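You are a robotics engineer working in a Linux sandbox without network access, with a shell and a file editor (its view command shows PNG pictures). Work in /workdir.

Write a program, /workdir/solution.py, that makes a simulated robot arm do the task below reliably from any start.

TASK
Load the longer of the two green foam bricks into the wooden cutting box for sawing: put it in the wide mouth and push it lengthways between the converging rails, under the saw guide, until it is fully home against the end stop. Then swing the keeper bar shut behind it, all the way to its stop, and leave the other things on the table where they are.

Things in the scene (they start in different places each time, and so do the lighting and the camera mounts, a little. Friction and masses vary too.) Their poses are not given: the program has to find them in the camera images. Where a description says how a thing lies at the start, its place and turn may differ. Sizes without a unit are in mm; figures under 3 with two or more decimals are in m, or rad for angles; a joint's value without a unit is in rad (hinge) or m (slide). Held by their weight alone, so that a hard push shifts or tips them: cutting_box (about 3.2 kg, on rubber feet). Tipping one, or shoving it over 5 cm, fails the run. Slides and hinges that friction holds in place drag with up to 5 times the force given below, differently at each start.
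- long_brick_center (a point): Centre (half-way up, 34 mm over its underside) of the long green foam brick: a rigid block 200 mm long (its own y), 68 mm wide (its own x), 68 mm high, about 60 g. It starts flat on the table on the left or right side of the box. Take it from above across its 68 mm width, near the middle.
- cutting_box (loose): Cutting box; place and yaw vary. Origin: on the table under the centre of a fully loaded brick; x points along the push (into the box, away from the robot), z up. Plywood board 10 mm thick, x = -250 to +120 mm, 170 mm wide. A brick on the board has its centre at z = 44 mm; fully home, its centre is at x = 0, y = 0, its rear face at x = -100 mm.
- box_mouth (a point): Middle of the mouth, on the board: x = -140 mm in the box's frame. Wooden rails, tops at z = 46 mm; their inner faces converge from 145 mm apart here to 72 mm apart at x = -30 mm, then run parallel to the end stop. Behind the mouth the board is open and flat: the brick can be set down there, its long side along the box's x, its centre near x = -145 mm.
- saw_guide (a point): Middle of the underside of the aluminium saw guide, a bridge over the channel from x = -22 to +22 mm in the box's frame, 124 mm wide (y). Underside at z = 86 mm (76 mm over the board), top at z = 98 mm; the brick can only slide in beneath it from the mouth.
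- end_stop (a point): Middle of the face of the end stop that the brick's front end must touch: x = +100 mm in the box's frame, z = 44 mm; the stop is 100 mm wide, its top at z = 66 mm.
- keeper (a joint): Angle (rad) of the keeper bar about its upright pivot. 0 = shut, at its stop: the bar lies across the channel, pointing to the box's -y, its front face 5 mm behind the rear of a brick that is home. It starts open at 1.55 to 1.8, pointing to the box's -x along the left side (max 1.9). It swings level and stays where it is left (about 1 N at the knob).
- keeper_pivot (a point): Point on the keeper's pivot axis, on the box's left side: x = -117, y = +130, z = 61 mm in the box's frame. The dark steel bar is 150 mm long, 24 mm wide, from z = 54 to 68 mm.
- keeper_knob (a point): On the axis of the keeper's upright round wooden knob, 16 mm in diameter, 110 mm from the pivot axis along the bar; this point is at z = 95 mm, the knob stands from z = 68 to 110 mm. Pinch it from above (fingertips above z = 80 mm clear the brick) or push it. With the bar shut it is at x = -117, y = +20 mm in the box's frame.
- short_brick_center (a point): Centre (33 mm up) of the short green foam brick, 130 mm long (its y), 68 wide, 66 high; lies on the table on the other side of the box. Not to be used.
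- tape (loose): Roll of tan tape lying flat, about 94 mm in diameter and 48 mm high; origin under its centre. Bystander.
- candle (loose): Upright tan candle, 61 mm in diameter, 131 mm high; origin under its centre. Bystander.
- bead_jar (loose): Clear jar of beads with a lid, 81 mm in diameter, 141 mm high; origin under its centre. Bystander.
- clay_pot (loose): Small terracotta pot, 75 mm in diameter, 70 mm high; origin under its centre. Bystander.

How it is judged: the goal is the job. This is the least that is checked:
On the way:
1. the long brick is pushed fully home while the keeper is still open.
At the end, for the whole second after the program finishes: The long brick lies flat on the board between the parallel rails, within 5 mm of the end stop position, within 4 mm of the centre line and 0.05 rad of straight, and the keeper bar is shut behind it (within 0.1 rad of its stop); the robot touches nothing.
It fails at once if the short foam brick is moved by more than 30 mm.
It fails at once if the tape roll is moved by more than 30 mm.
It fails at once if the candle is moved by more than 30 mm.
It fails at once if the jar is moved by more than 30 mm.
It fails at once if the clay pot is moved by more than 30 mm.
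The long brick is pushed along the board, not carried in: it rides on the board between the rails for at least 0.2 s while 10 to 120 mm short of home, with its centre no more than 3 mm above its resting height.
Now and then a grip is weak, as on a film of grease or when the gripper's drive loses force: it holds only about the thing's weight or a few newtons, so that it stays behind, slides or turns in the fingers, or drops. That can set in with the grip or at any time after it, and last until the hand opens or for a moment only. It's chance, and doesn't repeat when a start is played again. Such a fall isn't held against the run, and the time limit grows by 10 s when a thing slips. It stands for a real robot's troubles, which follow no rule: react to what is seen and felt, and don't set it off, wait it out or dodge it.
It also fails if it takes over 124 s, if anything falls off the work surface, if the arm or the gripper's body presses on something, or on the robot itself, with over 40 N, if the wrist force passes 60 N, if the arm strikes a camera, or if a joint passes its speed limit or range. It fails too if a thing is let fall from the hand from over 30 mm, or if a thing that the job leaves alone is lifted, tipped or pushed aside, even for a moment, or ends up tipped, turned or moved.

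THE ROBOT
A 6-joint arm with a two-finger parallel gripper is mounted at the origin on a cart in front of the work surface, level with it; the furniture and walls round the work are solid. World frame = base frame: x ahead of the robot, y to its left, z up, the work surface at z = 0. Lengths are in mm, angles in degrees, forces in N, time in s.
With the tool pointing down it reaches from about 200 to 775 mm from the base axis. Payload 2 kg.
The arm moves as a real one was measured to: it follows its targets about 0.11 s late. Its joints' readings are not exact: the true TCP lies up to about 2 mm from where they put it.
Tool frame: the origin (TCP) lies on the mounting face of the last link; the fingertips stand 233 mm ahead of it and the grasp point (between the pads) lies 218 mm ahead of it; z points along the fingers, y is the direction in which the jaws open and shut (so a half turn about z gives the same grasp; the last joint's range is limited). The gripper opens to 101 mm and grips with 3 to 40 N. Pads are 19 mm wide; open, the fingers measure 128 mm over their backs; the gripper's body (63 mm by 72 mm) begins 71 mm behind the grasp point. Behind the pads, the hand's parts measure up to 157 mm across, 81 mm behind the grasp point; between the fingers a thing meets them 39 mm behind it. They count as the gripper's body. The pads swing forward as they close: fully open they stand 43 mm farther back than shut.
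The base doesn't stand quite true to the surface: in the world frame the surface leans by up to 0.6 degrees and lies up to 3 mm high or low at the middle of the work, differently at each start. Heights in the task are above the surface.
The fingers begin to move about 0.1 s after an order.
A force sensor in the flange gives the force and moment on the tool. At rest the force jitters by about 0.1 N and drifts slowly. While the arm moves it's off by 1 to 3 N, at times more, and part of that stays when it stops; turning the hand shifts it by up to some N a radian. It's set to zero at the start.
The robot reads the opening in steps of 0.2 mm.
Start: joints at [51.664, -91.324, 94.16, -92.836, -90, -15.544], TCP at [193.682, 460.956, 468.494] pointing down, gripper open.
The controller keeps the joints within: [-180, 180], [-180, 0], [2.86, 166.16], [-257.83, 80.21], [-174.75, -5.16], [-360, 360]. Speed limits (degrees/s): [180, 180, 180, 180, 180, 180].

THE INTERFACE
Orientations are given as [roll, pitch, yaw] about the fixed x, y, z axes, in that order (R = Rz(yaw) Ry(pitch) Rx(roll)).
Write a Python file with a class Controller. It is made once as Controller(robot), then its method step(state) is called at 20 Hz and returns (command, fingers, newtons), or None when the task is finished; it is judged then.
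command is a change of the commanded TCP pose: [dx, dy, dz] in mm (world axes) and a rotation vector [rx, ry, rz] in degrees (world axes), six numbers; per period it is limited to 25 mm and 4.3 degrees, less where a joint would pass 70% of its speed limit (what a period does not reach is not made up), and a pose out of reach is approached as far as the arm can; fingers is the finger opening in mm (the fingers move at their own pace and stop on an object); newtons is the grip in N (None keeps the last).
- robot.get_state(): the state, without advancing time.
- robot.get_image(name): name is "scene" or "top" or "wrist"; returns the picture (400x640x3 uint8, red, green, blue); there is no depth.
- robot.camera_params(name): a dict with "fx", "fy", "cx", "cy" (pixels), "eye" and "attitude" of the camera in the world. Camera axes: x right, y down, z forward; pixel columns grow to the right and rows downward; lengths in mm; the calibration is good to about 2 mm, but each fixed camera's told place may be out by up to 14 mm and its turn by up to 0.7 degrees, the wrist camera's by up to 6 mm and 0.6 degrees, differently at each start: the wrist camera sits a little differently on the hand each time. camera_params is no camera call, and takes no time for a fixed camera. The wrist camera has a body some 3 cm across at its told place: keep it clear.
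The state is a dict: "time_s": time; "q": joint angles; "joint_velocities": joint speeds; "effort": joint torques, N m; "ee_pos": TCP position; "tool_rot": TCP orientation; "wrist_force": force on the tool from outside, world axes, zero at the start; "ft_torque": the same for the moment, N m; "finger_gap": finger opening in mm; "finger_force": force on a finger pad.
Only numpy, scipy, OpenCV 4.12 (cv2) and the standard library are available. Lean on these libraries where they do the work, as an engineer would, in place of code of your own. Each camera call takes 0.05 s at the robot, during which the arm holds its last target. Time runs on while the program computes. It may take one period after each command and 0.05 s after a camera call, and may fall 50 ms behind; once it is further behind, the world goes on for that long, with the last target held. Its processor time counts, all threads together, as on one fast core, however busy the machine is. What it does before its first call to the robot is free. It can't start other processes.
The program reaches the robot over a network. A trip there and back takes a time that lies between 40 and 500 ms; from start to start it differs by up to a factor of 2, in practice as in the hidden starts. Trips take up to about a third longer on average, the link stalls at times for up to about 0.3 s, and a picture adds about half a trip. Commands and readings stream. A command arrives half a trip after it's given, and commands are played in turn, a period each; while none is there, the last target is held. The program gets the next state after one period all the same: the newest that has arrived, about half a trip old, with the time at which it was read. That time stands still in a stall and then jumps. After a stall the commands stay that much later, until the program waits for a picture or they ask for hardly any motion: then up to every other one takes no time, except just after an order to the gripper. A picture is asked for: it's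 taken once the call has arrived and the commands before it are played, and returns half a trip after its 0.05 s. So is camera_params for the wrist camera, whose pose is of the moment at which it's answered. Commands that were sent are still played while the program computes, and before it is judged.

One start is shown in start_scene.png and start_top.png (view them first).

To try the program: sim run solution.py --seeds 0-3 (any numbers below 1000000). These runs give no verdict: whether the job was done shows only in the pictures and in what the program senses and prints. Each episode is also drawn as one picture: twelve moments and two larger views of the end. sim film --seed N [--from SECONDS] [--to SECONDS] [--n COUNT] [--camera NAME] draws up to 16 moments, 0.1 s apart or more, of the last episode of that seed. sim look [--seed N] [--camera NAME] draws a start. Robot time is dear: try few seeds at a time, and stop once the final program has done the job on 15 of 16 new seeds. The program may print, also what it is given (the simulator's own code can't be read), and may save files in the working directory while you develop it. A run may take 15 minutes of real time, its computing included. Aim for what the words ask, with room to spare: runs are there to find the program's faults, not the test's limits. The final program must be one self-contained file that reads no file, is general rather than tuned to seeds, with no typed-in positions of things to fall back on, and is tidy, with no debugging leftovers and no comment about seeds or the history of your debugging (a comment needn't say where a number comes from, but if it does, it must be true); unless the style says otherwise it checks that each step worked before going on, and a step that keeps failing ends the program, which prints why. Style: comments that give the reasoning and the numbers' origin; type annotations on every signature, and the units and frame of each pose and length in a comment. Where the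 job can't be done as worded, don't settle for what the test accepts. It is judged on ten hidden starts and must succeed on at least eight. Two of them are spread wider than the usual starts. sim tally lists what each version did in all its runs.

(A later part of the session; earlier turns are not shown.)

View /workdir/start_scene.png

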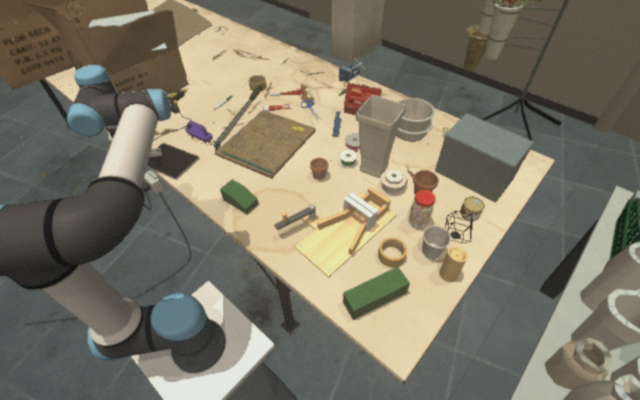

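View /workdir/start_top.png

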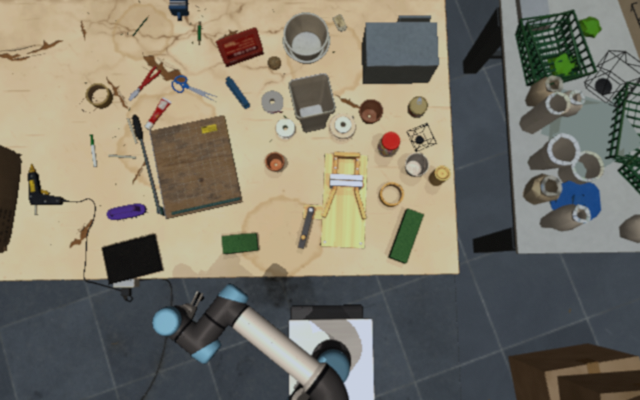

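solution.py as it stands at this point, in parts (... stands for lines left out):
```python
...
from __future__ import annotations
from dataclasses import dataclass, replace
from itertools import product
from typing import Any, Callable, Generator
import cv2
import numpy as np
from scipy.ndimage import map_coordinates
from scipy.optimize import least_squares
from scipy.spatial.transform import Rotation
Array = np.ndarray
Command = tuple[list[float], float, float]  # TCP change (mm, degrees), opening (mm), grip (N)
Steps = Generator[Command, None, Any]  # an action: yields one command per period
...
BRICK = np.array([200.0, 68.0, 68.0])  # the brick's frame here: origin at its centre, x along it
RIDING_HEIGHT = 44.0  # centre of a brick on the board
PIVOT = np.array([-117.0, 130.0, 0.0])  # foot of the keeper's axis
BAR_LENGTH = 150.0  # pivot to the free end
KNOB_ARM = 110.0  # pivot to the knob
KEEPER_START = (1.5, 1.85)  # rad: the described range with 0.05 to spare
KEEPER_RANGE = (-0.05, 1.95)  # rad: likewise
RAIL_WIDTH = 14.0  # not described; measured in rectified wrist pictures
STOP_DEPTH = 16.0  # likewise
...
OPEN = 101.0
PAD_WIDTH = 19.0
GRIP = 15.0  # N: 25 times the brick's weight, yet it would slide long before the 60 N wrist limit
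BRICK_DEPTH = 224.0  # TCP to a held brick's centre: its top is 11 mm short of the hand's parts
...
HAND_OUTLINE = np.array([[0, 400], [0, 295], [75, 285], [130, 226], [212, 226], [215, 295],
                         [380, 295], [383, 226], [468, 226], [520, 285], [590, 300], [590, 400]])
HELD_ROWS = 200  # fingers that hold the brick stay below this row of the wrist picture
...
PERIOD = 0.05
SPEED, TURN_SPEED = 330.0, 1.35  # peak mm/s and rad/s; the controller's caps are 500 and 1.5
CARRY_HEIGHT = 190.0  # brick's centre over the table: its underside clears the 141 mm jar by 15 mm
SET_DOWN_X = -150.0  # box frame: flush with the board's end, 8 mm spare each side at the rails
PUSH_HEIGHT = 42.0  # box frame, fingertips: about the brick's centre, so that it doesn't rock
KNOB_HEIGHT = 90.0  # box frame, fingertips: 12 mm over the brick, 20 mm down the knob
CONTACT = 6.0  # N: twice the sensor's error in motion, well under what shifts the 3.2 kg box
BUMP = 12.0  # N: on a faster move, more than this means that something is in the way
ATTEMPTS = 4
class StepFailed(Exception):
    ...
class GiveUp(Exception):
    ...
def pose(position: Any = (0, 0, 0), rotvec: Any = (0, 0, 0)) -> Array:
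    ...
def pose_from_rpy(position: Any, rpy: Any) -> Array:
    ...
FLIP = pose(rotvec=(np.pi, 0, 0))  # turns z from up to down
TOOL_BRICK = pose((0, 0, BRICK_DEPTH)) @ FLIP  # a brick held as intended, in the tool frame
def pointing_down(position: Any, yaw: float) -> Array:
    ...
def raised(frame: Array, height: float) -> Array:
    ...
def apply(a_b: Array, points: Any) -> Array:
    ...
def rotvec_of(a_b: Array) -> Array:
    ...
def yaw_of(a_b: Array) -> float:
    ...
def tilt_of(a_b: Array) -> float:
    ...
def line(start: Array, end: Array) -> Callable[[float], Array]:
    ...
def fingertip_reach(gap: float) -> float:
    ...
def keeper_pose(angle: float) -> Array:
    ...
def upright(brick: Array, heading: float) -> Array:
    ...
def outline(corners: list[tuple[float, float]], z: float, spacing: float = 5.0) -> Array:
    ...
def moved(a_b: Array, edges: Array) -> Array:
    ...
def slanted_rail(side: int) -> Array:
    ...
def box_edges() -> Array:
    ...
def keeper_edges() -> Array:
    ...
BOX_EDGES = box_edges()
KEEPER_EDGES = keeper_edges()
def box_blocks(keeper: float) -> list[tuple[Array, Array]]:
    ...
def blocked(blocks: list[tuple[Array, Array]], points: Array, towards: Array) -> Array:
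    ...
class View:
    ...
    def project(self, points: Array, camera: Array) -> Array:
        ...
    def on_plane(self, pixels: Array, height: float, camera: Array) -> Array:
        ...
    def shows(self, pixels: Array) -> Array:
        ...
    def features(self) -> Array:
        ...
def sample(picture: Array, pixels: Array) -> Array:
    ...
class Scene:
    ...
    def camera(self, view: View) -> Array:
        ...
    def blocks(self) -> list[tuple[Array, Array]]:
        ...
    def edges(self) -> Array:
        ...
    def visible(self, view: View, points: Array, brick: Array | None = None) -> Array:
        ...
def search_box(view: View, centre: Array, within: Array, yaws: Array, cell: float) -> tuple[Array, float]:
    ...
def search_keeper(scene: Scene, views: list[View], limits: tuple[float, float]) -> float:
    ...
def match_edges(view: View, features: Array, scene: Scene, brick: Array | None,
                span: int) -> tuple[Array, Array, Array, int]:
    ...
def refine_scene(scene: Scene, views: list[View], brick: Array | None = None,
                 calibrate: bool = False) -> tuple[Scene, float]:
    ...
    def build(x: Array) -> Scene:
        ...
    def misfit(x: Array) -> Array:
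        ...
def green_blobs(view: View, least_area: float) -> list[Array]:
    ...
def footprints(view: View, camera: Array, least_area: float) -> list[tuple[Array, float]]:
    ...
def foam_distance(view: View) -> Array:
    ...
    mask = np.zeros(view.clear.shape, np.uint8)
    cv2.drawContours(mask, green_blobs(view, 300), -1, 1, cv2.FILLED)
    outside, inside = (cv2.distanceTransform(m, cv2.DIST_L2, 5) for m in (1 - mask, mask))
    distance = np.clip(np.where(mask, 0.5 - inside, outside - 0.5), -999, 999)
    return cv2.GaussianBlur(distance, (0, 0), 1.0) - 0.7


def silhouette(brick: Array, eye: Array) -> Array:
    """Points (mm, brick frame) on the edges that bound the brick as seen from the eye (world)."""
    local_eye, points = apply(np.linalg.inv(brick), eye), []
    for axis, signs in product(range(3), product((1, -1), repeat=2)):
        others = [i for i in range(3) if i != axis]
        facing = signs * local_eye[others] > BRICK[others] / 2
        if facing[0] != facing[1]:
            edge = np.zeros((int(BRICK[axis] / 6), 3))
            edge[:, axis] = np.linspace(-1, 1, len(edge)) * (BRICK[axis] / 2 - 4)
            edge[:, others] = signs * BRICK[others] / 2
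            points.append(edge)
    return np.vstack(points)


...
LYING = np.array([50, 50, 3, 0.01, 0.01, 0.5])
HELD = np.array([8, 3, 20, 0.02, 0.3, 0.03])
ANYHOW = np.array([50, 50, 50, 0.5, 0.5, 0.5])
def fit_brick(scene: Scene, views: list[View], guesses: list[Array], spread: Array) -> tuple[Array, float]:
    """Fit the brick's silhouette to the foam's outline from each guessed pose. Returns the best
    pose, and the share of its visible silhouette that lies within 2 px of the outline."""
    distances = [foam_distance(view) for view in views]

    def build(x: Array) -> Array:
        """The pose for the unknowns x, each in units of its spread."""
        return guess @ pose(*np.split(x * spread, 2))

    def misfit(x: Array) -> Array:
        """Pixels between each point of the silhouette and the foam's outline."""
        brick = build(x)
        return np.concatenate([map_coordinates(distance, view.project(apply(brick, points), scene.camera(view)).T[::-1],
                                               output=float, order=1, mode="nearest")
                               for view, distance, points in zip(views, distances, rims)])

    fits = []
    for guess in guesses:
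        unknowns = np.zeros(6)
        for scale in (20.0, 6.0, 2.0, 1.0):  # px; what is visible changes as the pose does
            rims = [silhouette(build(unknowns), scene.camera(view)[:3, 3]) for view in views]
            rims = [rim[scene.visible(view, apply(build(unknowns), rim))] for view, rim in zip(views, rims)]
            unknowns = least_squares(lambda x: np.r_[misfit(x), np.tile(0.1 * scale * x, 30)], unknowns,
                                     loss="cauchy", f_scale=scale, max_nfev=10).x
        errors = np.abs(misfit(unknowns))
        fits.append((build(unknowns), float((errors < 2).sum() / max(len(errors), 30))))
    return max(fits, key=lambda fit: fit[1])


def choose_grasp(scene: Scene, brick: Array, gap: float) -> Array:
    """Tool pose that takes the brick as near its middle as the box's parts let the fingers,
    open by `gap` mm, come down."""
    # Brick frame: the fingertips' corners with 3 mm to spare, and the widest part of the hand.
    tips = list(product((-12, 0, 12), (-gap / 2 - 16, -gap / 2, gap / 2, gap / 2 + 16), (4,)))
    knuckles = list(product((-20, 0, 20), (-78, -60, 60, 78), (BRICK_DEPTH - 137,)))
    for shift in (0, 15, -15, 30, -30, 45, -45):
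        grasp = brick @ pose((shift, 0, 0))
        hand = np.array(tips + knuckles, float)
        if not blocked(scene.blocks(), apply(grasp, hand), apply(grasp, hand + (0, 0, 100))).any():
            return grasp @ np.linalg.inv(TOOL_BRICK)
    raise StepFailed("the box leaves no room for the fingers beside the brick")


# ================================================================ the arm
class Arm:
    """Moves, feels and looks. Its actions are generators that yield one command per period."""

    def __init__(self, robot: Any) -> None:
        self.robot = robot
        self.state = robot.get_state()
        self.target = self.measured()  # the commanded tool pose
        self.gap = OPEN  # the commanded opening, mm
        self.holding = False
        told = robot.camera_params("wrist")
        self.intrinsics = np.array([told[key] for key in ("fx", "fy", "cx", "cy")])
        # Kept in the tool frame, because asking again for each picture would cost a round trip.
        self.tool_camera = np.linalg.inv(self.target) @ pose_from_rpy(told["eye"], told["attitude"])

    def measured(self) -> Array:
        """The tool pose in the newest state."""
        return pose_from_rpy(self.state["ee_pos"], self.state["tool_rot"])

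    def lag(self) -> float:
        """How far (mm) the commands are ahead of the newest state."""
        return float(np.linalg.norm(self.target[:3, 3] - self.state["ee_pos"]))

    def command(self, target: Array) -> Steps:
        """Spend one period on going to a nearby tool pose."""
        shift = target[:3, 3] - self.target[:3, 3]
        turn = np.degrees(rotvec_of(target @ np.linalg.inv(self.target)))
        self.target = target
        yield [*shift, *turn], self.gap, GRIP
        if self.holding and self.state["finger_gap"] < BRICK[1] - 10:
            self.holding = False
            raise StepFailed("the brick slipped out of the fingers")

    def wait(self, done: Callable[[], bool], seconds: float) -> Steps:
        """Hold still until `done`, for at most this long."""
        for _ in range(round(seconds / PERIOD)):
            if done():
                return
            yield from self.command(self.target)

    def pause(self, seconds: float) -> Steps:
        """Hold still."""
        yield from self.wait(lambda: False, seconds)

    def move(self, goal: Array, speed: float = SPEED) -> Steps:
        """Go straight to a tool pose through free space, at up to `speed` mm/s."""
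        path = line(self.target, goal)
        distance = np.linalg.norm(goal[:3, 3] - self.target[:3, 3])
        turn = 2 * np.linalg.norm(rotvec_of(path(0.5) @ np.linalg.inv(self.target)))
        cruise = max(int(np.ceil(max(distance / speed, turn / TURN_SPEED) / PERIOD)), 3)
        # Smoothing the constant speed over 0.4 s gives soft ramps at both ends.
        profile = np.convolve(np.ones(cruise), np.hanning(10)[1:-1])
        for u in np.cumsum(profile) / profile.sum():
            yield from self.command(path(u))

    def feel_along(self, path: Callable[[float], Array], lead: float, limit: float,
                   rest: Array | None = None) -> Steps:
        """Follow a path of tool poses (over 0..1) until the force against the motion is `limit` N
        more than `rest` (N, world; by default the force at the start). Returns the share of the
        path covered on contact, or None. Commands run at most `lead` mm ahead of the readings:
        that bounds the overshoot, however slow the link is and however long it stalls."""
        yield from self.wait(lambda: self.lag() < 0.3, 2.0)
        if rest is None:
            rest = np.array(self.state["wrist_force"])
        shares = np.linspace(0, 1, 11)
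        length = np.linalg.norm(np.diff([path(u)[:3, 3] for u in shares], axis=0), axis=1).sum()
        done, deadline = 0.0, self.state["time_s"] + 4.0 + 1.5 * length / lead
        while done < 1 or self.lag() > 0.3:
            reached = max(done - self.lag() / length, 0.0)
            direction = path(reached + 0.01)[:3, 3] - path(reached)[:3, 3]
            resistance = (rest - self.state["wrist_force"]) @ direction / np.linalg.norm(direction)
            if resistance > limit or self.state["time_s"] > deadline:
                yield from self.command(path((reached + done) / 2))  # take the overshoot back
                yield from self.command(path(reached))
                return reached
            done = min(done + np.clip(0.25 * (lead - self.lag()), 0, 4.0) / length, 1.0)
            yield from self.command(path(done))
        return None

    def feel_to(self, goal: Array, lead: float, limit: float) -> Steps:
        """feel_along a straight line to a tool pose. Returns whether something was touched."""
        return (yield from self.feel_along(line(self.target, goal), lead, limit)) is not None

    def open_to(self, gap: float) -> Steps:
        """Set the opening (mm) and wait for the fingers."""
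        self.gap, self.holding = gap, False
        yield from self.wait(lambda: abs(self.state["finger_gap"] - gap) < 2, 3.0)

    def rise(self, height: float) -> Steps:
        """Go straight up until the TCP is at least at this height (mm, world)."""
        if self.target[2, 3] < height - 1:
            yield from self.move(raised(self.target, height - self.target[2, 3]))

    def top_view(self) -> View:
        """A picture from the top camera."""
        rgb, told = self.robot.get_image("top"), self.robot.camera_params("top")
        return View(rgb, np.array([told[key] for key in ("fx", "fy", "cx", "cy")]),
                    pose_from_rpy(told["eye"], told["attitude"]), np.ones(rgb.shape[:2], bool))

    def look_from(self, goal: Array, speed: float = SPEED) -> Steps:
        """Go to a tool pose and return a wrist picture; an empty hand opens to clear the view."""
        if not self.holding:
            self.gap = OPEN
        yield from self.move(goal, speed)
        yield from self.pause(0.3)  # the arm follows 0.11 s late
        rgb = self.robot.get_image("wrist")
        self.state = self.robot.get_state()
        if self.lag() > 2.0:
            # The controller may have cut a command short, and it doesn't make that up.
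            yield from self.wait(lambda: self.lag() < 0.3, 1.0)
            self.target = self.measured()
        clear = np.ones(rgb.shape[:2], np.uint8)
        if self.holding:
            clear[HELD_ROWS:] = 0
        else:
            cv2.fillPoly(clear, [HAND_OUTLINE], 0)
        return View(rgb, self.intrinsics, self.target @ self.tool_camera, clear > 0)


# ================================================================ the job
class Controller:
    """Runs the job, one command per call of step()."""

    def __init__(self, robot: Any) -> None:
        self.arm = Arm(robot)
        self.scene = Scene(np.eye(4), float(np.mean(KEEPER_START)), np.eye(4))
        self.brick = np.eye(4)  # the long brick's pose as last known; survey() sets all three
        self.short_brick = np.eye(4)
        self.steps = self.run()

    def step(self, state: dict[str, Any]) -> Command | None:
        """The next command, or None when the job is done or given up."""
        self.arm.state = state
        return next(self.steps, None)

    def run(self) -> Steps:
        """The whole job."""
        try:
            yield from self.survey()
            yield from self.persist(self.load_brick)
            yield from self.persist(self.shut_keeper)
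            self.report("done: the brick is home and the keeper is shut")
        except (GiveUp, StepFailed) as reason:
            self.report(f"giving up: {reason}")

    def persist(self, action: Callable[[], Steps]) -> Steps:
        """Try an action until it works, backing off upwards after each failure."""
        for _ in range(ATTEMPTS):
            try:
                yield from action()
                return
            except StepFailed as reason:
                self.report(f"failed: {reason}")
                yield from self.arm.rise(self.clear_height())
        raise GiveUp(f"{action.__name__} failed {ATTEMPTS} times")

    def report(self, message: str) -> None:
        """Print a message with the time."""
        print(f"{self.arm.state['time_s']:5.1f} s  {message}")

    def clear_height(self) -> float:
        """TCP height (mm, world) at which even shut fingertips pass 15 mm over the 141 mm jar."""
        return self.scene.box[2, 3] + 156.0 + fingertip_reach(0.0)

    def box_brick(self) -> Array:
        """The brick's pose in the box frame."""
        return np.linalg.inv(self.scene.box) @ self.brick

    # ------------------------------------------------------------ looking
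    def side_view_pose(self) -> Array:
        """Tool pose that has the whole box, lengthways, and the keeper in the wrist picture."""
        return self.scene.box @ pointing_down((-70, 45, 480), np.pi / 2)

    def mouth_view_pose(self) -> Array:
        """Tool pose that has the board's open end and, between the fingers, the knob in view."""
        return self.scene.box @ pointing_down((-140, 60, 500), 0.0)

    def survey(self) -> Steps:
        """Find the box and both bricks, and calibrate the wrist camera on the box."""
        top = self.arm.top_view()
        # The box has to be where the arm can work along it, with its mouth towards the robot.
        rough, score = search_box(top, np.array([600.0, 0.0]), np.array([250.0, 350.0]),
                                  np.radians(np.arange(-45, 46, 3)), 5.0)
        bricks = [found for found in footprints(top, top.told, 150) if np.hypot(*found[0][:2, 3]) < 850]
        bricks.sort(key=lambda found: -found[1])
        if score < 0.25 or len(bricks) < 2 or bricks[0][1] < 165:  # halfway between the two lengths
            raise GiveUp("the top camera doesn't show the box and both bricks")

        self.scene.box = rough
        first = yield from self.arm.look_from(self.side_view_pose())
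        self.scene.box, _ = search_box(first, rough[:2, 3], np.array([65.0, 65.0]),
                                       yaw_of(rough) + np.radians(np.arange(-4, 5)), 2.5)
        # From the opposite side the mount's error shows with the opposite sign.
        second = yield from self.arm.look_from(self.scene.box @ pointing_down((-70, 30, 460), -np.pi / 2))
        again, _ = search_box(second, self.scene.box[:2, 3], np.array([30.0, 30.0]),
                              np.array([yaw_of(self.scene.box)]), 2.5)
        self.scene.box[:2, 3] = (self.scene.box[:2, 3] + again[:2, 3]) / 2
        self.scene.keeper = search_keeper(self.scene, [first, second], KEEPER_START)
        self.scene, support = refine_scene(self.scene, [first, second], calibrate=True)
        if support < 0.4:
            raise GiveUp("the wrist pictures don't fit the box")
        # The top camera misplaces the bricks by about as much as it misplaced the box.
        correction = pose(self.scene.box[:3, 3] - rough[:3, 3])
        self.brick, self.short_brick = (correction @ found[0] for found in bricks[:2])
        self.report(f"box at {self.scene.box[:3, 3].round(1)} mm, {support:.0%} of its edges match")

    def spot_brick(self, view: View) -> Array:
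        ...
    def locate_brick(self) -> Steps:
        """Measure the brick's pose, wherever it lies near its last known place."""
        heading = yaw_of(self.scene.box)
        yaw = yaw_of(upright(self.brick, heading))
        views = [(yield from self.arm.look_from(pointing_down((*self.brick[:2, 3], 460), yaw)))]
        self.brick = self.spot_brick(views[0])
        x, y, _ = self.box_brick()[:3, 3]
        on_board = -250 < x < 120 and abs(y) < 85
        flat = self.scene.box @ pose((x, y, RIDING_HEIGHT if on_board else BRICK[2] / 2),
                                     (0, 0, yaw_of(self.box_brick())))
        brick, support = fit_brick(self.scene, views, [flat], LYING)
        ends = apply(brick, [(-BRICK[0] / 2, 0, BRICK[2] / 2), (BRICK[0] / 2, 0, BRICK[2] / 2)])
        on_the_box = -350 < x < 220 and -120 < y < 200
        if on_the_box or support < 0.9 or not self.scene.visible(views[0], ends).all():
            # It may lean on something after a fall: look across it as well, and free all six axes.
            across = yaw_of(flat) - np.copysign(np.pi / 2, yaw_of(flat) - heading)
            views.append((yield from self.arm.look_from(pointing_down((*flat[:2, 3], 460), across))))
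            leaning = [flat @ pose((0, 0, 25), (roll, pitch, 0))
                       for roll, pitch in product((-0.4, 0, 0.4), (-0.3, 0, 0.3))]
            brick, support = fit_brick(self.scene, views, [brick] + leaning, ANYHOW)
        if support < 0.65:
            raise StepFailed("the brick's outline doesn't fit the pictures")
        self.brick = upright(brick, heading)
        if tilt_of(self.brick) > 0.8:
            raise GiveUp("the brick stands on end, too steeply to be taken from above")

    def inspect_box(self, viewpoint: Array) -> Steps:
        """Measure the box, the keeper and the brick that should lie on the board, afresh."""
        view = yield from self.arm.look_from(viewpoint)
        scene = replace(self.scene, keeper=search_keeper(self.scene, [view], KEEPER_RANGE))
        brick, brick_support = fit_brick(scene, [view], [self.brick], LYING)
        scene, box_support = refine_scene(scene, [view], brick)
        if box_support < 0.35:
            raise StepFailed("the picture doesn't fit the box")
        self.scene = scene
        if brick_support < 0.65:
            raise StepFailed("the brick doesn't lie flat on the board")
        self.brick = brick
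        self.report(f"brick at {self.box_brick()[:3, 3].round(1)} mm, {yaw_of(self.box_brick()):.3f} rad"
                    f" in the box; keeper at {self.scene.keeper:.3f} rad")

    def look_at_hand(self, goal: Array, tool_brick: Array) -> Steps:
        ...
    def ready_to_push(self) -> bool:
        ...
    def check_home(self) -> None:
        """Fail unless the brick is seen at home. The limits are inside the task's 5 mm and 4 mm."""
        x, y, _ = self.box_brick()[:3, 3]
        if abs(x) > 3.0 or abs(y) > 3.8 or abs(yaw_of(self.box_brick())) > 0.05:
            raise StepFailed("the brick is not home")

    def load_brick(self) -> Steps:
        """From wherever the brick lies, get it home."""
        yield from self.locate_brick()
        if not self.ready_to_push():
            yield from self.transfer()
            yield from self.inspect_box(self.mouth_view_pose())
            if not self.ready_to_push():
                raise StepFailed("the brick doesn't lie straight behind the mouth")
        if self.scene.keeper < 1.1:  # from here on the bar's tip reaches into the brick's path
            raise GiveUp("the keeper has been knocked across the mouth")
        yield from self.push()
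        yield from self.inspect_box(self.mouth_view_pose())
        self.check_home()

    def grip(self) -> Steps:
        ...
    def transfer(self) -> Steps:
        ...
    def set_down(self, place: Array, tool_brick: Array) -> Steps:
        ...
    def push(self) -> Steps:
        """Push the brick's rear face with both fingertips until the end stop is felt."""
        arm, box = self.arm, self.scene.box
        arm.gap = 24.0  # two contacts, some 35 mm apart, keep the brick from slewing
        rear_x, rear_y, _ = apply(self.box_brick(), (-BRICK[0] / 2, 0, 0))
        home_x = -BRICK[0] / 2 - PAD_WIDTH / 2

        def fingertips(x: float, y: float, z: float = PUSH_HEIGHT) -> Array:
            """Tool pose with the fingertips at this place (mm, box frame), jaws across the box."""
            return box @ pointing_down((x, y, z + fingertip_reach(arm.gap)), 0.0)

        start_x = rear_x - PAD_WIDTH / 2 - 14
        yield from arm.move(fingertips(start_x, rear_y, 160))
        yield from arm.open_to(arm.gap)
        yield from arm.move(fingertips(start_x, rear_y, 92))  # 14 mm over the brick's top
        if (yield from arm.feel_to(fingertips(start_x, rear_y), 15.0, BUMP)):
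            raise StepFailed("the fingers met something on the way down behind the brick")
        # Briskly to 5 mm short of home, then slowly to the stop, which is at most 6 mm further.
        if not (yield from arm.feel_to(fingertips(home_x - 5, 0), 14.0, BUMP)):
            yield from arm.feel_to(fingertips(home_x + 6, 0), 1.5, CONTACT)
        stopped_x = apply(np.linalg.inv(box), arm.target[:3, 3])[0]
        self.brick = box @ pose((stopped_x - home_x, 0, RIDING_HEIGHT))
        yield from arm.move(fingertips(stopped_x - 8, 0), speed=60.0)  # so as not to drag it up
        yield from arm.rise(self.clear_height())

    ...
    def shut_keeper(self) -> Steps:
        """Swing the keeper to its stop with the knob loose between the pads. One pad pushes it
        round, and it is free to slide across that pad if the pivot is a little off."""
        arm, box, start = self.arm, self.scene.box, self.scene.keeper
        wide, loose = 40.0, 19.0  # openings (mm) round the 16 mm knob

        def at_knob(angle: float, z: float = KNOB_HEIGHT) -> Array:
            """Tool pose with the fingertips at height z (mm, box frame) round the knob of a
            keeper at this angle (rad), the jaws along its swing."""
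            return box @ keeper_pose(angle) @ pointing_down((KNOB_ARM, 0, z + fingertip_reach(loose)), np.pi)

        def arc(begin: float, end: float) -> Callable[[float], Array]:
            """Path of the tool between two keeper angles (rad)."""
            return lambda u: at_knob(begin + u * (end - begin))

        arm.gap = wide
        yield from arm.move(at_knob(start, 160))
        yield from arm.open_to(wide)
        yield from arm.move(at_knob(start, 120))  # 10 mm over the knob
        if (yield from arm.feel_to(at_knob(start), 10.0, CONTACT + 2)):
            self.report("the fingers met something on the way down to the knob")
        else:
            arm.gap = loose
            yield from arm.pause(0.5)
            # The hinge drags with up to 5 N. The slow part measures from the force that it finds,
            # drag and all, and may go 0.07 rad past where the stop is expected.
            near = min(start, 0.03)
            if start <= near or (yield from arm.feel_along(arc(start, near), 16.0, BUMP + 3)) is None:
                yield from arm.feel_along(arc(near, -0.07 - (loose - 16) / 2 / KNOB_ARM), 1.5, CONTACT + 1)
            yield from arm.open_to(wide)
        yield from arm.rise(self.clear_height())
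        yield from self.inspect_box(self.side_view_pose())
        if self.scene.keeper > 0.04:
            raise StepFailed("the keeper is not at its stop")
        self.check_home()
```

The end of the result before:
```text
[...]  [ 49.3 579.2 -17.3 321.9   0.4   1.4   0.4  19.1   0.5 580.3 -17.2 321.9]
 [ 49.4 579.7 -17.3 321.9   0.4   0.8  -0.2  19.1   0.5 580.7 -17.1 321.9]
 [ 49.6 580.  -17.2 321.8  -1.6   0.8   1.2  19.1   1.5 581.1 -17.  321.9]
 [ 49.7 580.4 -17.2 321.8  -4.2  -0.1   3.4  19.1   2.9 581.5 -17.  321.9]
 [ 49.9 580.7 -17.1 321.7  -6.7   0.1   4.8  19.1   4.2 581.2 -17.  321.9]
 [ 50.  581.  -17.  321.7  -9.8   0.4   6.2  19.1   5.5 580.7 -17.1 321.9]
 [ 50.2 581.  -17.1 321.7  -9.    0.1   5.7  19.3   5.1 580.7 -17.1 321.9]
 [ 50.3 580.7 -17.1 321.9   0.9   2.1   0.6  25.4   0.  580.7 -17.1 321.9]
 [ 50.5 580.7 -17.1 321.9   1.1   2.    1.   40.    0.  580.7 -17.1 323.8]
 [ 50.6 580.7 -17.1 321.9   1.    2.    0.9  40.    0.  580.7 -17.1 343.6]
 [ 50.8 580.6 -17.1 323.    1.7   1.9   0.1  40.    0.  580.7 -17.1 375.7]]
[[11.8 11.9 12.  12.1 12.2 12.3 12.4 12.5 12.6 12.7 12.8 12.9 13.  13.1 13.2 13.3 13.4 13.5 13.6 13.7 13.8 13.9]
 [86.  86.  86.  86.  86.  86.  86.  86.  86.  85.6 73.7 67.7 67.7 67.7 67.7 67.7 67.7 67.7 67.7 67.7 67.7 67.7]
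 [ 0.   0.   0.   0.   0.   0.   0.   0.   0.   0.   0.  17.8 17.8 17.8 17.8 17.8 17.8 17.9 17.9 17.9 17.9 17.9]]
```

```bash
cd /workdir; python3 - <<'E'
s=open('solution.py').read()
def rep(a,b):
    global s
    assert s.count(a)==1,a
    s=s.replace(a,b)
rep('''def silhouette(brick: Array, eye: Array) -> Array:
    """Points (mm, brick frame) on the edges that bound the brick as seen from the eye (world)."""
    local_eye, points = apply(np.linalg.inv(brick), eye), []
''','''def silhouette(brick: Array, eye: Array, grazing: float = 0.0) -> Array:
    """Points (mm, brick frame) on the edges that bound the brick as seen from the eye (mm, world),
    leaving out the faces that are seen at less than the grazing angle (rad)."""
    local_eye, points = apply(np.linalg.inv(brick), eye), []
''')
rep('''        facing = signs * local_eye[others] > BRICK[others] / 2
''','''        facing = signs * local_eye[others] - BRICK[others] / 2 > np.linalg.norm(local_eye) * np.sin(grazing)
''')
a=s.index('    distances = [foam_distance(view) for view in views]'); b=s.index('def choose_grasp')
s=s[:a]+'''    distances = [foam_distance(view) for view in views]

    def build(x: Array) -> Array:
        """The pose for the unknowns x, each in units of its spread."""
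        return guess @ pose(*np.split(x * spread, 2))

    def off_outline(index: int, points: Array) -> Array:
        """Pixels between world points (mm) and the foam's outline in one of the views."""
        pixels = views[index].project(points, scene.camera(views[index]))
        return map_coordinates(distances[index], pixels.T[::-1], output=float, order=1, mode="nearest")

    def best_rim(index: int, brick: Array) -> Array:
        """The visible silhouette (mm, brick frame) in one of the views. A face seen at a grazing
        angle may mirror the table and not look green, so it is tried with and without those."""
        view = views[index]
        options = [silhouette(brick, scene.camera(view)[:3, 3], grazing) for grazing in (0.0, 0.45)]
        options = [rim[scene.visible(view, apply(brick, rim))] for rim in options]
        return min(options, key=lambda rim: np.log1p(np.abs(off_outline(index, apply(brick, rim)))).mean()
                   if len(rim) else np.inf)

    def misfit(x: Array) -> Array:
        """Pixels between each point of the silhouettes and the foam's outline."""
        brick = build(x)
        return np.concatenate([off_outline(index, apply(brick, rim)) for index, rim in enumerate(rims)])

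    fits = []
    for guess in guesses:
        unknowns = np.zeros(6)
        for scale in (20.0, 6.0, 2.0, 1.0):  # px; what is visible changes as the pose does
            rims = [best_rim(index, build(unknowns)) for index in range(len(views))]
            unknowns = least_squares(lambda x: np.r_[misfit(x), np.tile(0.2 * scale * x, 30)], unknowns,
                                     loss="cauchy", f_scale=scale, max_nfev=10).x
        errors = np.abs(misfit(unknowns))
        fits.append((build(unknowns), float((errors < 2).sum() / max(len(errors), 30))))
    return max(fits, key=lambda fit: fit[1])


'''+s[b:]
rep('''    def feel_along(self, path: Callable[[float], Array], lead: float, limit: float,
                   rest: Array | None = None) -> Steps:
        """Follow a path of tool poses (over 0..1) until the force against the motion is `limit` N
        more than `rest` (N, world; by default the force at the start). Returns the share of the
        path covered on contact, or None. Commands run at most `lead` mm ahead of the readings:
        that bounds the overshoot, however slow the link is and however long it stalls."""
        yield from self.wait(lambda: self.lag() < 0.3, 2.0)
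        if rest is None:
            rest = np.array(self.state["wrist_force"])
''','''    def feel_along(self, path: Callable[[float], Array], lead: float, limit: float) -> Steps:
        """Follow a path of tool poses (over 0..1) until the force against the motion has risen by
        `limit` N, or the arm is held up; returns whether that happened. Commands run at most `lead`
        mm ahead of the readings, which bounds the overshoot however slow or stalled the link is."""
        yield from self.wait(lambda: self.lag() < 0.5, 2.0)
        rest = np.array(self.state["wrist_force"])
''')
rep("while done < 1 or self.lag() > 0.3:","while done < 1 or self.lag() > 0.5:")
rep("                return reached\n","                return True\n")
rep("            yield from self.command(path(done))\n        return None","            yield from self.command(path(done))\n        return False")
rep("limit)) is not None","limit))")
a=s.index('    def side_view_pose'); b=s.index('    def survey')
s=s[:a]+s[b:]
rep("self.arm.look_from(self.side_view_pose())","self.arm.look_from(rough @ pointing_down((-70, 25, 480), np.pi / 2))")
rep('''        self.scene.box = rough
''','''        # With the hand across the box, its whole length and the keeper fit into the picture.
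''')
rep('''    def inspect_box(self, viewpoint: Array) -> Steps:
        """Measure the box, the keeper and the brick that should lie on the board, afresh."""
        view = yield from self.arm.look_from(viewpoint)
''','''    def inspect_box(self) -> Steps:
        """Measure the box, the keeper and the brick that should lie on the board, afresh."""
        # The camera is then over the centre line, and the open keeper shows just past the fingers.
        view = yield from self.arm.look_from(self.scene.box @ pointing_down((-160, 15, 520), 0.0))
''')
s=s.replace("inspect_box(self.mouth_view_pose())","inspect_box()").replace("inspect_box(self.side_view_pose())","inspect_box()")
rep('''        # Briskly to 5 mm short of home, then slowly to the stop, which is at most 6 mm further.
        if not (yield from arm.feel_to(fingertips(home_x - 5, 0), 14.0, BUMP)):
            yield from arm.feel_to(fingertips(home_x + 6, 0), 1.5, CONTACT)''','''        # Briskly to 9 mm short of home, then slowly: the contact is stiff, about 10 N a mm.
        if not (yield from arm.feel_to(fingertips(home_x - 9, 0), 14.0, BUMP)):
            yield from arm.feel_to(fingertips(home_x + 6, 0), 1.2, CONTACT)''')
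rep("near = min(start, 0.03)","near = min(start, 0.04)")
rep("if start <= near or (yield from arm.feel_along(arc(start, near), 16.0, BUMP + 3)) is None:","if start <= near or not (yield from arm.feel_along(arc(start, near), 16.0, BUMP + 3)):")
rep("KNOB_ARM), 1.5, CONTACT + 1)","KNOB_ARM), 1.2, CONTACT + 1)")
open('solution.py','w').write(s)
E
cat > dbgrun.sh <<'E'
cat solution.py dbg_tail.py > dbg.py; sim run dbg.py --seeds $1
E
bash dbgrun.sh 20-23
```

```text
seed 20: ran (68.11 s, 1.07 s of it while the program computed)
  peaks (forces smoothed over 0.04 s; joint_speed as a share of its limit): {'wrist_N': 15.77, 'joint_speed': 0.43}
  printed:
       scene d [0.2 0.1 0.7] [ 0.14 -0.57 -0.7 ] k 1.58 1.572 sup 0.89 [-0.4 -0.4  0.6]
      7.8 s  box at [658.9 -33.7   0.7] mm, 89% of its edges match
       fit 1 50.0 d [-0.4  0.3 -1.4] [ 0.1 -0.2  0. ] sup 1.0
       feel 11.3-13.9 lead 12.0 -> 0 [ 4.  -5.1  0.3]
       fit 1 8.0 d [ 1.5 -0.2 -2. ] [-0.2 -0.4 -0.1] sup 1.0
       fit 1 8.0 d [-0.3  0.   0. ] [0.2 0.1 0.1] sup 1.0
       feel 20.5-23.7 lead 10.0 -> 0 [ 3.9 -1.  -0.8]
       feel 23.7-25.8 lead 1.5 -> 1 [ 2.  -0.5  7.6]
       fit 1 50.0 d [ 1.5  1.4 -0.5] [-0.  -0.3 -0.2] sup 1.0
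       scene d [ 0.4  1.6 -0. ] [-0.  0.  0.] k 1.57 1.568 sup 0.8
     28.7 s  brick at [-148.9   -0.2   43.5] mm, -0.003 rad in the box; keeper at 1.568 rad
       feel 30.4-33.2 lead 15.0 -> 0 [ 4.1 -0.8  0.2]
       feel 33.2-40.4 lead 14.0 -> 0 [ 4.1 -0.9  1. ]
       feel 40.4-44.4 lead 1.2 -> 1 [-4.  -1.2  6.3]
       fit 1 50.0 d [3.3 2.  1.4] [-0.   0.   0.1] sup 1.0
       scene d [ 0.1 -0.1  0. ] [-0.    0.    0.01] k 1.56 1.569 sup 0.84
     47.3 s  brick at [ 0.8  2.1 45.4] mm, 0.001 rad in the box; keeper at 1.569 rad
       feel 48.8-51.4 lead 10.0 -> 0 [ 3.5 -1.   1.1]
       feel 51.9-58.8 lead 16.0 -> 0 [-5.1 -2.1  2.3]
       feel 58.8-62.9 lead 1.2 -> 1 [-13.4  -2.6   7.4]
       fit 1 50.0 d [-0.1  0.5  1.8] [-0.   0.1  0.3] sup 1.0
       scene d [0. 0. 0.] [ 0.    0.   -0.03] k -0.01 -0.005 sup 0.92
     66.6 s  brick at [ 0.7  2.6 47.2] mm, 0.008 rad in the box; keeper at -0.005 rad
     66.6 s  done: the brick is home and the keeper is shut
    data/run_658_-33.pk
seed 21: ran (63.4 s, 1.06 s of it while the program computed)
  peaks (forces smoothed over 0.04 s; joint_speed as a share of its limit): {'wrist_N': 16.84, 'joint_speed': 0.42}
  printed:
       scene d [-0.3  0.2  0.4] [ 0.    0.43 -0.11] k 1.62 1.602 sup 0.92 [0.3 0.9 0.8]
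      7.3 s  box at [ 6.172e+02 -2.850e+01  4.000e-01] mm, 92% of its edges match
       fit 1 50.0 d [-0.1 -0.2 -1.4] [-0.1  0.3  0.3] sup 1.0
       feel 10.9-13.3 lead 12.0 -> 0 [-1.1 -1.5  0.2]
       fit 1 8.0 d [0.3 0.1 0.5] [0.  0.4 0.3] sup 1.0
       fit 1 8.0 d [ 0.4  0.4 -0.6] [-0.3 -0.4 -0.4] sup 1.0
       feel 19.7-22.6 lead 10.0 -> 0 [ 0.  -0.5 -0.2]
       feel 22.6-24.2 lead 1.5 -> 1 [-1.9  0.6  8.7]
       fit 1 50.0 d [1.7 1.1 0.9] [0.  0.1 0. ] sup 1.0
       scene d [0.4 1.8 0. ] [-0.    0.    0.01] k 1.6 1.591 sup 0.77
     27.1 s  brick at [-148.8   -0.7   44.9] mm, 0.000 rad in the box; keeper at 1.591 rad
       feel 28.8-31.4 lead 15.0 -> 0 [ 0.1 -0.4 -0. ]
       feel 31.4-38.0 lead 14.0 -> 0 [ 0.2 -0.8  1. ]
       feel 38.0-41.3 lead 1.2 -> 1 [-8.2 -0.1  7.9]
       fit 1 50.0 d [2.7 2.6 0.9] [-0.   0.   0.1] sup 1.0
       scene d [-0.   0.1  0. ] [0.   0.   0.02] k 1.59 1.593 sup 0.84
     44.0 s  brick at [-0.4  2.4 44.9] mm, 0.001 rad in the box; keeper at 1.593 rad
       feel 45.5-47.9 lead 10.0 -> 0 [ 0.4 -1.1  0.6]
       feel 48.4-55.0 lead 16.0 -> 0 [-4.1 -1.7  3.3]
       feel 55.0-58.5 lead 1.2 -> 1 [-12.3  -1.2   8.4]
       fit 1 50.0 d [ 0.1 -0.5  0.6] [ 0.   0.  -0.3] sup 1.0
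       scene d [ 0.1  0.  -0. ] [-0.   -0.    0.02] k 0.0 0.004 sup 0.93
     61.9 s  brick at [-0.4  1.9 45.5] mm, -0.005 rad in the box; keeper at 0.004 rad
     61.9 s  done: the brick is home and the keeper is shut
    data/run_617_-28.pk
seed 22: ran (59.73 s, 1.29 s of it while the program computed)
  peaks (forces smoothed over 0.04 s; joint_speed as a share of its limit): {'wrist_N': 13.86, 'joint_speed': 0.42}
  printed:
       scene d [ 2.3  0.4 -2.6] [ 0.15  0.15 -0.21] k 1.68 1.695 sup 0.92 [-0.4 -2.3 -4. ]
      7.3 s  box at [631.   26.9  -2.6] mm, 92% of its edges match
       fit 1 50.0 d [-0.4  0.1  0.4] [0.  0.2 0.1] sup 1.0
       feel 10.8-12.9 lead 12.0 -> 0 [-0.6  1.7  0.3]
       fit 1 8.0 d [-0.4 -0.1 -1.9] [-0.1 -0.5  0. ] sup 1.0
       fit 1 8.0 d [ 0.4  0.4 -1. ] [-0.1 -0.6 -0.3] sup 1.0
       feel 18.9-21.5 lead 10.0 -> 0 [-0.4  0.7 -0.4]
       feel 21.5-23.4 lead 1.5 -> 1 [-2.1  1.3  4.4]
       fit 1 50.0 d [ 2.   1.3 -0.6] [ 0.1 -0.1  0.3] sup 1.0
       scene d [0.7 2.1 0. ] [-0.   -0.    0.03] k 1.7 1.686 sup 0.87
     26.1 s  brick at [-148.7   -0.7   43.4] mm, 0.005 rad in the box; keeper at 1.686 rad
       feel 27.7-30.1 lead 15.0 -> 0 [-0.2  0.9  0.6]
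       feel 30.1-36.1 lead 14.0 -> 0 [-0.8  0.8 -0.2]
       feel 36.1-39.0 lead 1.2 -> 1 [-9.4  0.8  6.7]
       fit 1 50.0 d [2.2 1.6 1. ] [ 0.   0.  -0.6] sup 1.0
       scene d [-0.1 -0.1  0. ] [ 0.   -0.   -0.02] k 1.68 1.684 sup 0.86
     41.7 s  brick at [-1.   1.7 45. ] mm, -0.009 rad in the box; keeper at 1.684 rad
       feel 43.2-45.4 lead 10.0 -> 0 [-0.7  1.2  0.4]
       feel 45.9-52.1 lead 16.0 -> 0 [-1.7 -2.2  0.6]
       feel 52.1-54.9 lead 1.2 -> 1 [-9.9 -2.5  6. ]
       fit 1 50.0 d [0.4 0.1 0.5] [0.  0.  0.2] sup 1.0
       scene d [-0.  -0.2  0. ] [ 0.    0.   -0.07] k -0.01 -0.002 sup 0.9
     58.3 s  brick at [-0.5  1.9 45.5] mm, -0.005 rad in the box; keeper at -0.002 rad
     58.3 s  done: the brick is home and the keeper is shut
    data/run_630_26.pk
seed 23: ran (60.99 s, 1.47 s of it while the program computed)
  peaks (forces smoothed over 0.04 s; joint_speed as a share of its limit): {'wrist_N': 14.68, 'joint_speed': 0.56}
  printed:
       scene d [-1.1  0.7  2.7] [-0.12 -0.26  1.  ] k 1.68 1.736 sup 0.88 [-0.4 -2.1  1.9]
      7.4 s  box at [699.   80.8   2.7] mm, 88% of its edges match
       fit 1 50.0 d [ 0.9 -0.2  0.5] [-0.   0.2 -0.1] sup 1.0
       feel 11.9-13.9 lead 12.0 -> 0 [ 0.2 -1.9  0.4]
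       fit 1 8.0 d [-0.2  0.2 -1. ] [-0.1 -0.6 -0. ] sup 1.0
       fit 1 8.0 d [ 0.1  0.  -0.4] [-0.  -0.3 -0. ] sup 1.0
       feel 20.2-22.8 lead 10.0 -> 0 [-2.7 -3.8 -1.3]
       feel 22.8-24.8 lead 1.5 -> 1 [-3.5 -3.9  4. ]
       fit 1 50.0 d [ 0.3  1.2 -2.5] [ 0.   0.2 -0.2] sup 1.0
       scene d [ 0.4  1.1 -0. ] [ 0.   -0.   -0.02] k 1.74 1.724 sup 0.84
     27.5 s  brick at [-1.501e+02  1.000e-01  4.150e+01] mm, -0.002 rad in the box; keeper at 1.724 rad
       feel 29.1-31.3 lead 15.0 -> 0 [-2.1 -3.8  0. ]
       feel 31.3-37.0 lead 14.0 -> 0 [-2.3 -4.4  0.4]
       feel 37.0-40.1 lead 1.2 -> 1 [-10.7  -3.8   6. ]
       fit 1 50.0 d [ 2.4  1.  -1.9] [ 0.  -0.1 -0.5] sup 1.0
       scene d [-0.2 -0.   0. ] [-0.   -0.   -0.02] k 1.73 1.724 sup 0.91
     42.8 s  brick at [ 0.   1.  42.1] mm, -0.008 rad in the box; keeper at 1.724 rad
       feel 44.3-46.3 lead 10.0 -> 0 [-3.1 -3.7 -0. ]
       feel 46.8-52.9 lead 16.0 -> 0 [-4.7 -1.9  2.2]
       feel 52.9-56.3 lead 1.2 -> 1 [-12.7  -1.7   5.4]
       fit 1 50.0 d [-0.1 -0.1 -0.9] [ 0. -0.  0.] sup 1.0
       scene d [ 0.1 -0.1  0. ] [-0.   -0.   -0.02] k 0.0 0.005 sup 0.96
     59.6 s  brick at [-0.2  1.1 41.3] mm, -0.008 rad in the box; keeper at 0.005 rad
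     59.6 s  done: the brick is home and the keeper is shut
    data/run_699_80.pk
seed 20 drawn, picture: /workdir/pics/film_9_20.png
seed 21 drawn, picture: /workdir/pics/film_9_21.png
seed 22 drawn, picture: /workdir/pics/film_9_22.png
seed 23 drawn, picture: /workdir/pics/film_9_23.png
4 run
```

```bash
cd /workdir; python3 - <<'E'
s=open('solution.py').read()
def rep(a,b):
    global s
    assert s.count(a)==1,a
    s=s.replace(a,b)
rep('''        """Fail unless the brick is seen at home. The limits are inside the task's 5 mm and 4 mm."""
        x, y, _ = self.box_brick()[:3, 3]
        if abs(x) > 3.0 or abs(y) > 3.8 or abs(yaw_of(self.box_brick())) > 0.05:
''','''        """Fail unless the brick is seen within 3 mm of home (the task allows 5). That far in, the
        rails themselves hold it straight and within 2 mm of the centre line."""
        if abs(self.box_brick()[0, 3]) > 3.0 or not self.ready_to_push():
''')
rep('''self.report(f"box at {self.scene.box[:3, 3].round(1)} mm, {support:.0%} of its edges match")''','''self.report(f"box at x {self.scene.box[0, 3]:.0f}, y {self.scene.box[1, 3]:.0f} mm;"
                    f" {support:.0%} of its edges match")''')
rep('''        self.report(f"brick at {self.box_brick()[:3, 3].round(1)} mm, {yaw_of(self.box_brick()):.3f} rad"
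                    f" in the box; keeper at {self.scene.keeper:.3f} rad")''','''        x, y, _ = self.box_brick()[:3, 3]
        self.report(f"brick at x {x:.1f}, y {y:.1f} mm in the box; keeper at {self.scene.keeper:.3f} rad")''')
open('solution.py','w').write(s)
E
cat > drop_tail.py <<'E'

_st2=Controller.step
_D={'n':0}
def _step2(self,st):
    r=_st2(self,st)
    if r is None: return r
    a=self.arm
    if a.holding and _D['n']==0 and len(_LOG['views'])>=4 and abs(apply(np.linalg.inv(self.scene.box),a.target[:3,3])[1])<DROP_Y:
        _D['n']=1; print('   injected drop',st['time_s'])
    if 0<_D['n']<5:
        _D['n']+=1; r=(r[0],80,r[2])
    return r
Controller.step=_step2
E
droprun(){ (cat solution.py dbg_tail.py; echo "DROP_Y=$2"; cat drop_tail.py) > drop.py; sim run drop.py --seeds $1 | grep -v "feel.*-> 0"; }
declare -f droprun > fn.sh; droprun 5 170; droprun 7 110
```

```text
seed 5: ran (78.06 s, 1.16 s of it while the program computed)
  peaks (forces smoothed over 0.04 s; joint_speed as a share of its limit): {'wrist_N': 15.42, 'joint_speed': 0.43}
  printed:
       scene d [ 0.7 -0.7 -3.3] [ 0.7  -0.09 -0.17] k 1.57 1.556 sup 0.88 [-1.3  3.2 -2.1]
      7.8 s  box at x 671, y 0 mm; 88% of its edges match
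       fit 1 50.0 d [-0.5  0.6 -1.3] [-0. -0. -0.] sup 1.0
       fit 1 8.0 d [ 0.5 -0.1  1. ] [-0.1  0.4 -0.1] sup 1.0
       injected drop 17.45
     18.3 s  failed: the brick slipped out of the fingers
       fit 1 50.0 d [ 0.1 19.  -3.4] [1.2 0.3 0.3] sup 1.0
       fit 1 8.0 d [ 1.8 -0.2  2.2] [ 0.1 -0.1 -3.9] sup 1.0
       fit 1 8.0 d [ 0.3  0.2 -0.7] [-0.1 -0.5 -0.2] sup 1.0
       feel 34.0-35.9 lead 1.5 -> 1 [ 0.6 -0.8  6.8]
       fit 1 50.0 d [ 0.8  0.5 -1.8] [ 0.  -0.2 -0.1] sup 1.0
       scene d [0.5 1.3 0. ] [ 0.   -0.    0.04] k 1.55 1.542 sup 0.85
     38.8 s  brick at x -149.6, y -0.7 mm in the box; keeper at 1.542 rad
       feel 50.8-54.6 lead 1.2 -> 1 [-6.8 -0.9  7.4]
       fit 1 50.0 d [2.2 0.7 0.2] [-0.  -0.  -0.6] sup 1.0
       scene d [-0.2  0.   0. ] [0.   0.   0.01] k 1.54 1.543 sup 0.85
     57.6 s  brick at x -0.2, y 0.7 mm in the box; keeper at 1.543 rad
       feel 69.2-72.9 lead 1.2 -> 1 [-9.7 -1.4  4.4]
       fit 1 50.0 d [ 0.1  0.4 -0.2] [ 0.  -0.   0.5] sup 1.0
       scene d [ 0.2 -0.1  0. ] [-0.    0.   -0.01] k -0.01 -0.002 sup 0.9
     76.5 s  brick at x -0.3, y 1.2 mm in the box; keeper at -0.002 rad
     76.5 s  done: the brick is home and the keeper is shut
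    data/run_670_0.pk
seed 5 drawn, picture: /workdir/pics/film_10_5.png
1 run
seed 7: ran (78.31 s, 1.46 s of it while the program computed)
  peaks (forces smoothed over 0.04 s; joint_speed as a share of its limit): {'wrist_N': 15.1, 'joint_speed': 0.52}
  printed:
       scene d [ 0.   1.6 -0.3] [ 0.74 -0.27  0.47] k 1.64 1.682 sup 0.89 [ 2.  -0.8 -0.6]
      7.3 s  box at x 679, y -28 mm; 89% of its edges match
       fit 1 50.0 d [-1.2 -0.1  1.6] [-0.1  0.4 -0.3] sup 1.0
       fit 1 8.0 d [ 1.4 -0.  -1.7] [-0.1 -1.4  0.1] sup 1.0
       injected drop 18.6333
     19.4 s  failed: the brick slipped out of the fingers
       fit 1 50.0 d [-5.8  1.   5.9] [-1.2 -0.4 -0.3] sup 1.0
       fit 2 50.0 d [1.6 0.1 6.1] [ 1.  -5.2 -1. ] sup 0.97
       fit 1 8.0 d [ 0.2 -0.2 -2. ] [-0.4  1.2  0.5] sup 1.0
       fit 1 8.0 d [ 0.6 -0.1 -1. ] [-0.3 -0.6  0. ] sup 1.0
       feel 36.1-38.0 lead 1.5 -> 1 [-2.6 -2.3  7.6]
       fit 1 50.0 d [ 0.6  0.  -3.1] [-0.1 -0.  -0.2] sup 1.0
       scene d [0.7 2.3 0. ] [ 0.   -0.    0.03] k 1.68 1.671 sup 0.89
     40.8 s  brick at x -150.1, y -2.2 mm in the box; keeper at 1.671 rad
       feel 52.7-55.6 lead 1.2 -> 1 [-8.5 -1.9  4.8]
       fit 1 50.0 d [ 3.4  0.9 -0.2] [ 0.  -0.  -1.4] sup 1.0
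       scene d [-0.1  0.1 -0. ] [ 0.    0.   -0.02] k 1.67 1.669 sup 0.89
     58.5 s  brick at x -0.7, y 0.9 mm in the box; keeper at 1.669 rad
       feel 69.7-73.3 lead 1.2 -> 1 [-13.1  -2.2   5.3]
       fit 1 50.0 d [-0.8  0.  -0.2] [ 0. -0.  0.] sup 1.0
       scene d [-0.  -0.2  0. ] [ 0.    0.   -0.02] k 0.0 -0.0 sup 0.95
     76.8 s  brick at x -1.4, y 1.1 mm in the box; keeper at -0.000 rad
     76.8 s  done: the brick is home and the keeper is shut
    data/run_678_-28.pk
seed 7 drawn, picture: /workdir/pics/film_11_7.png
1 run
```

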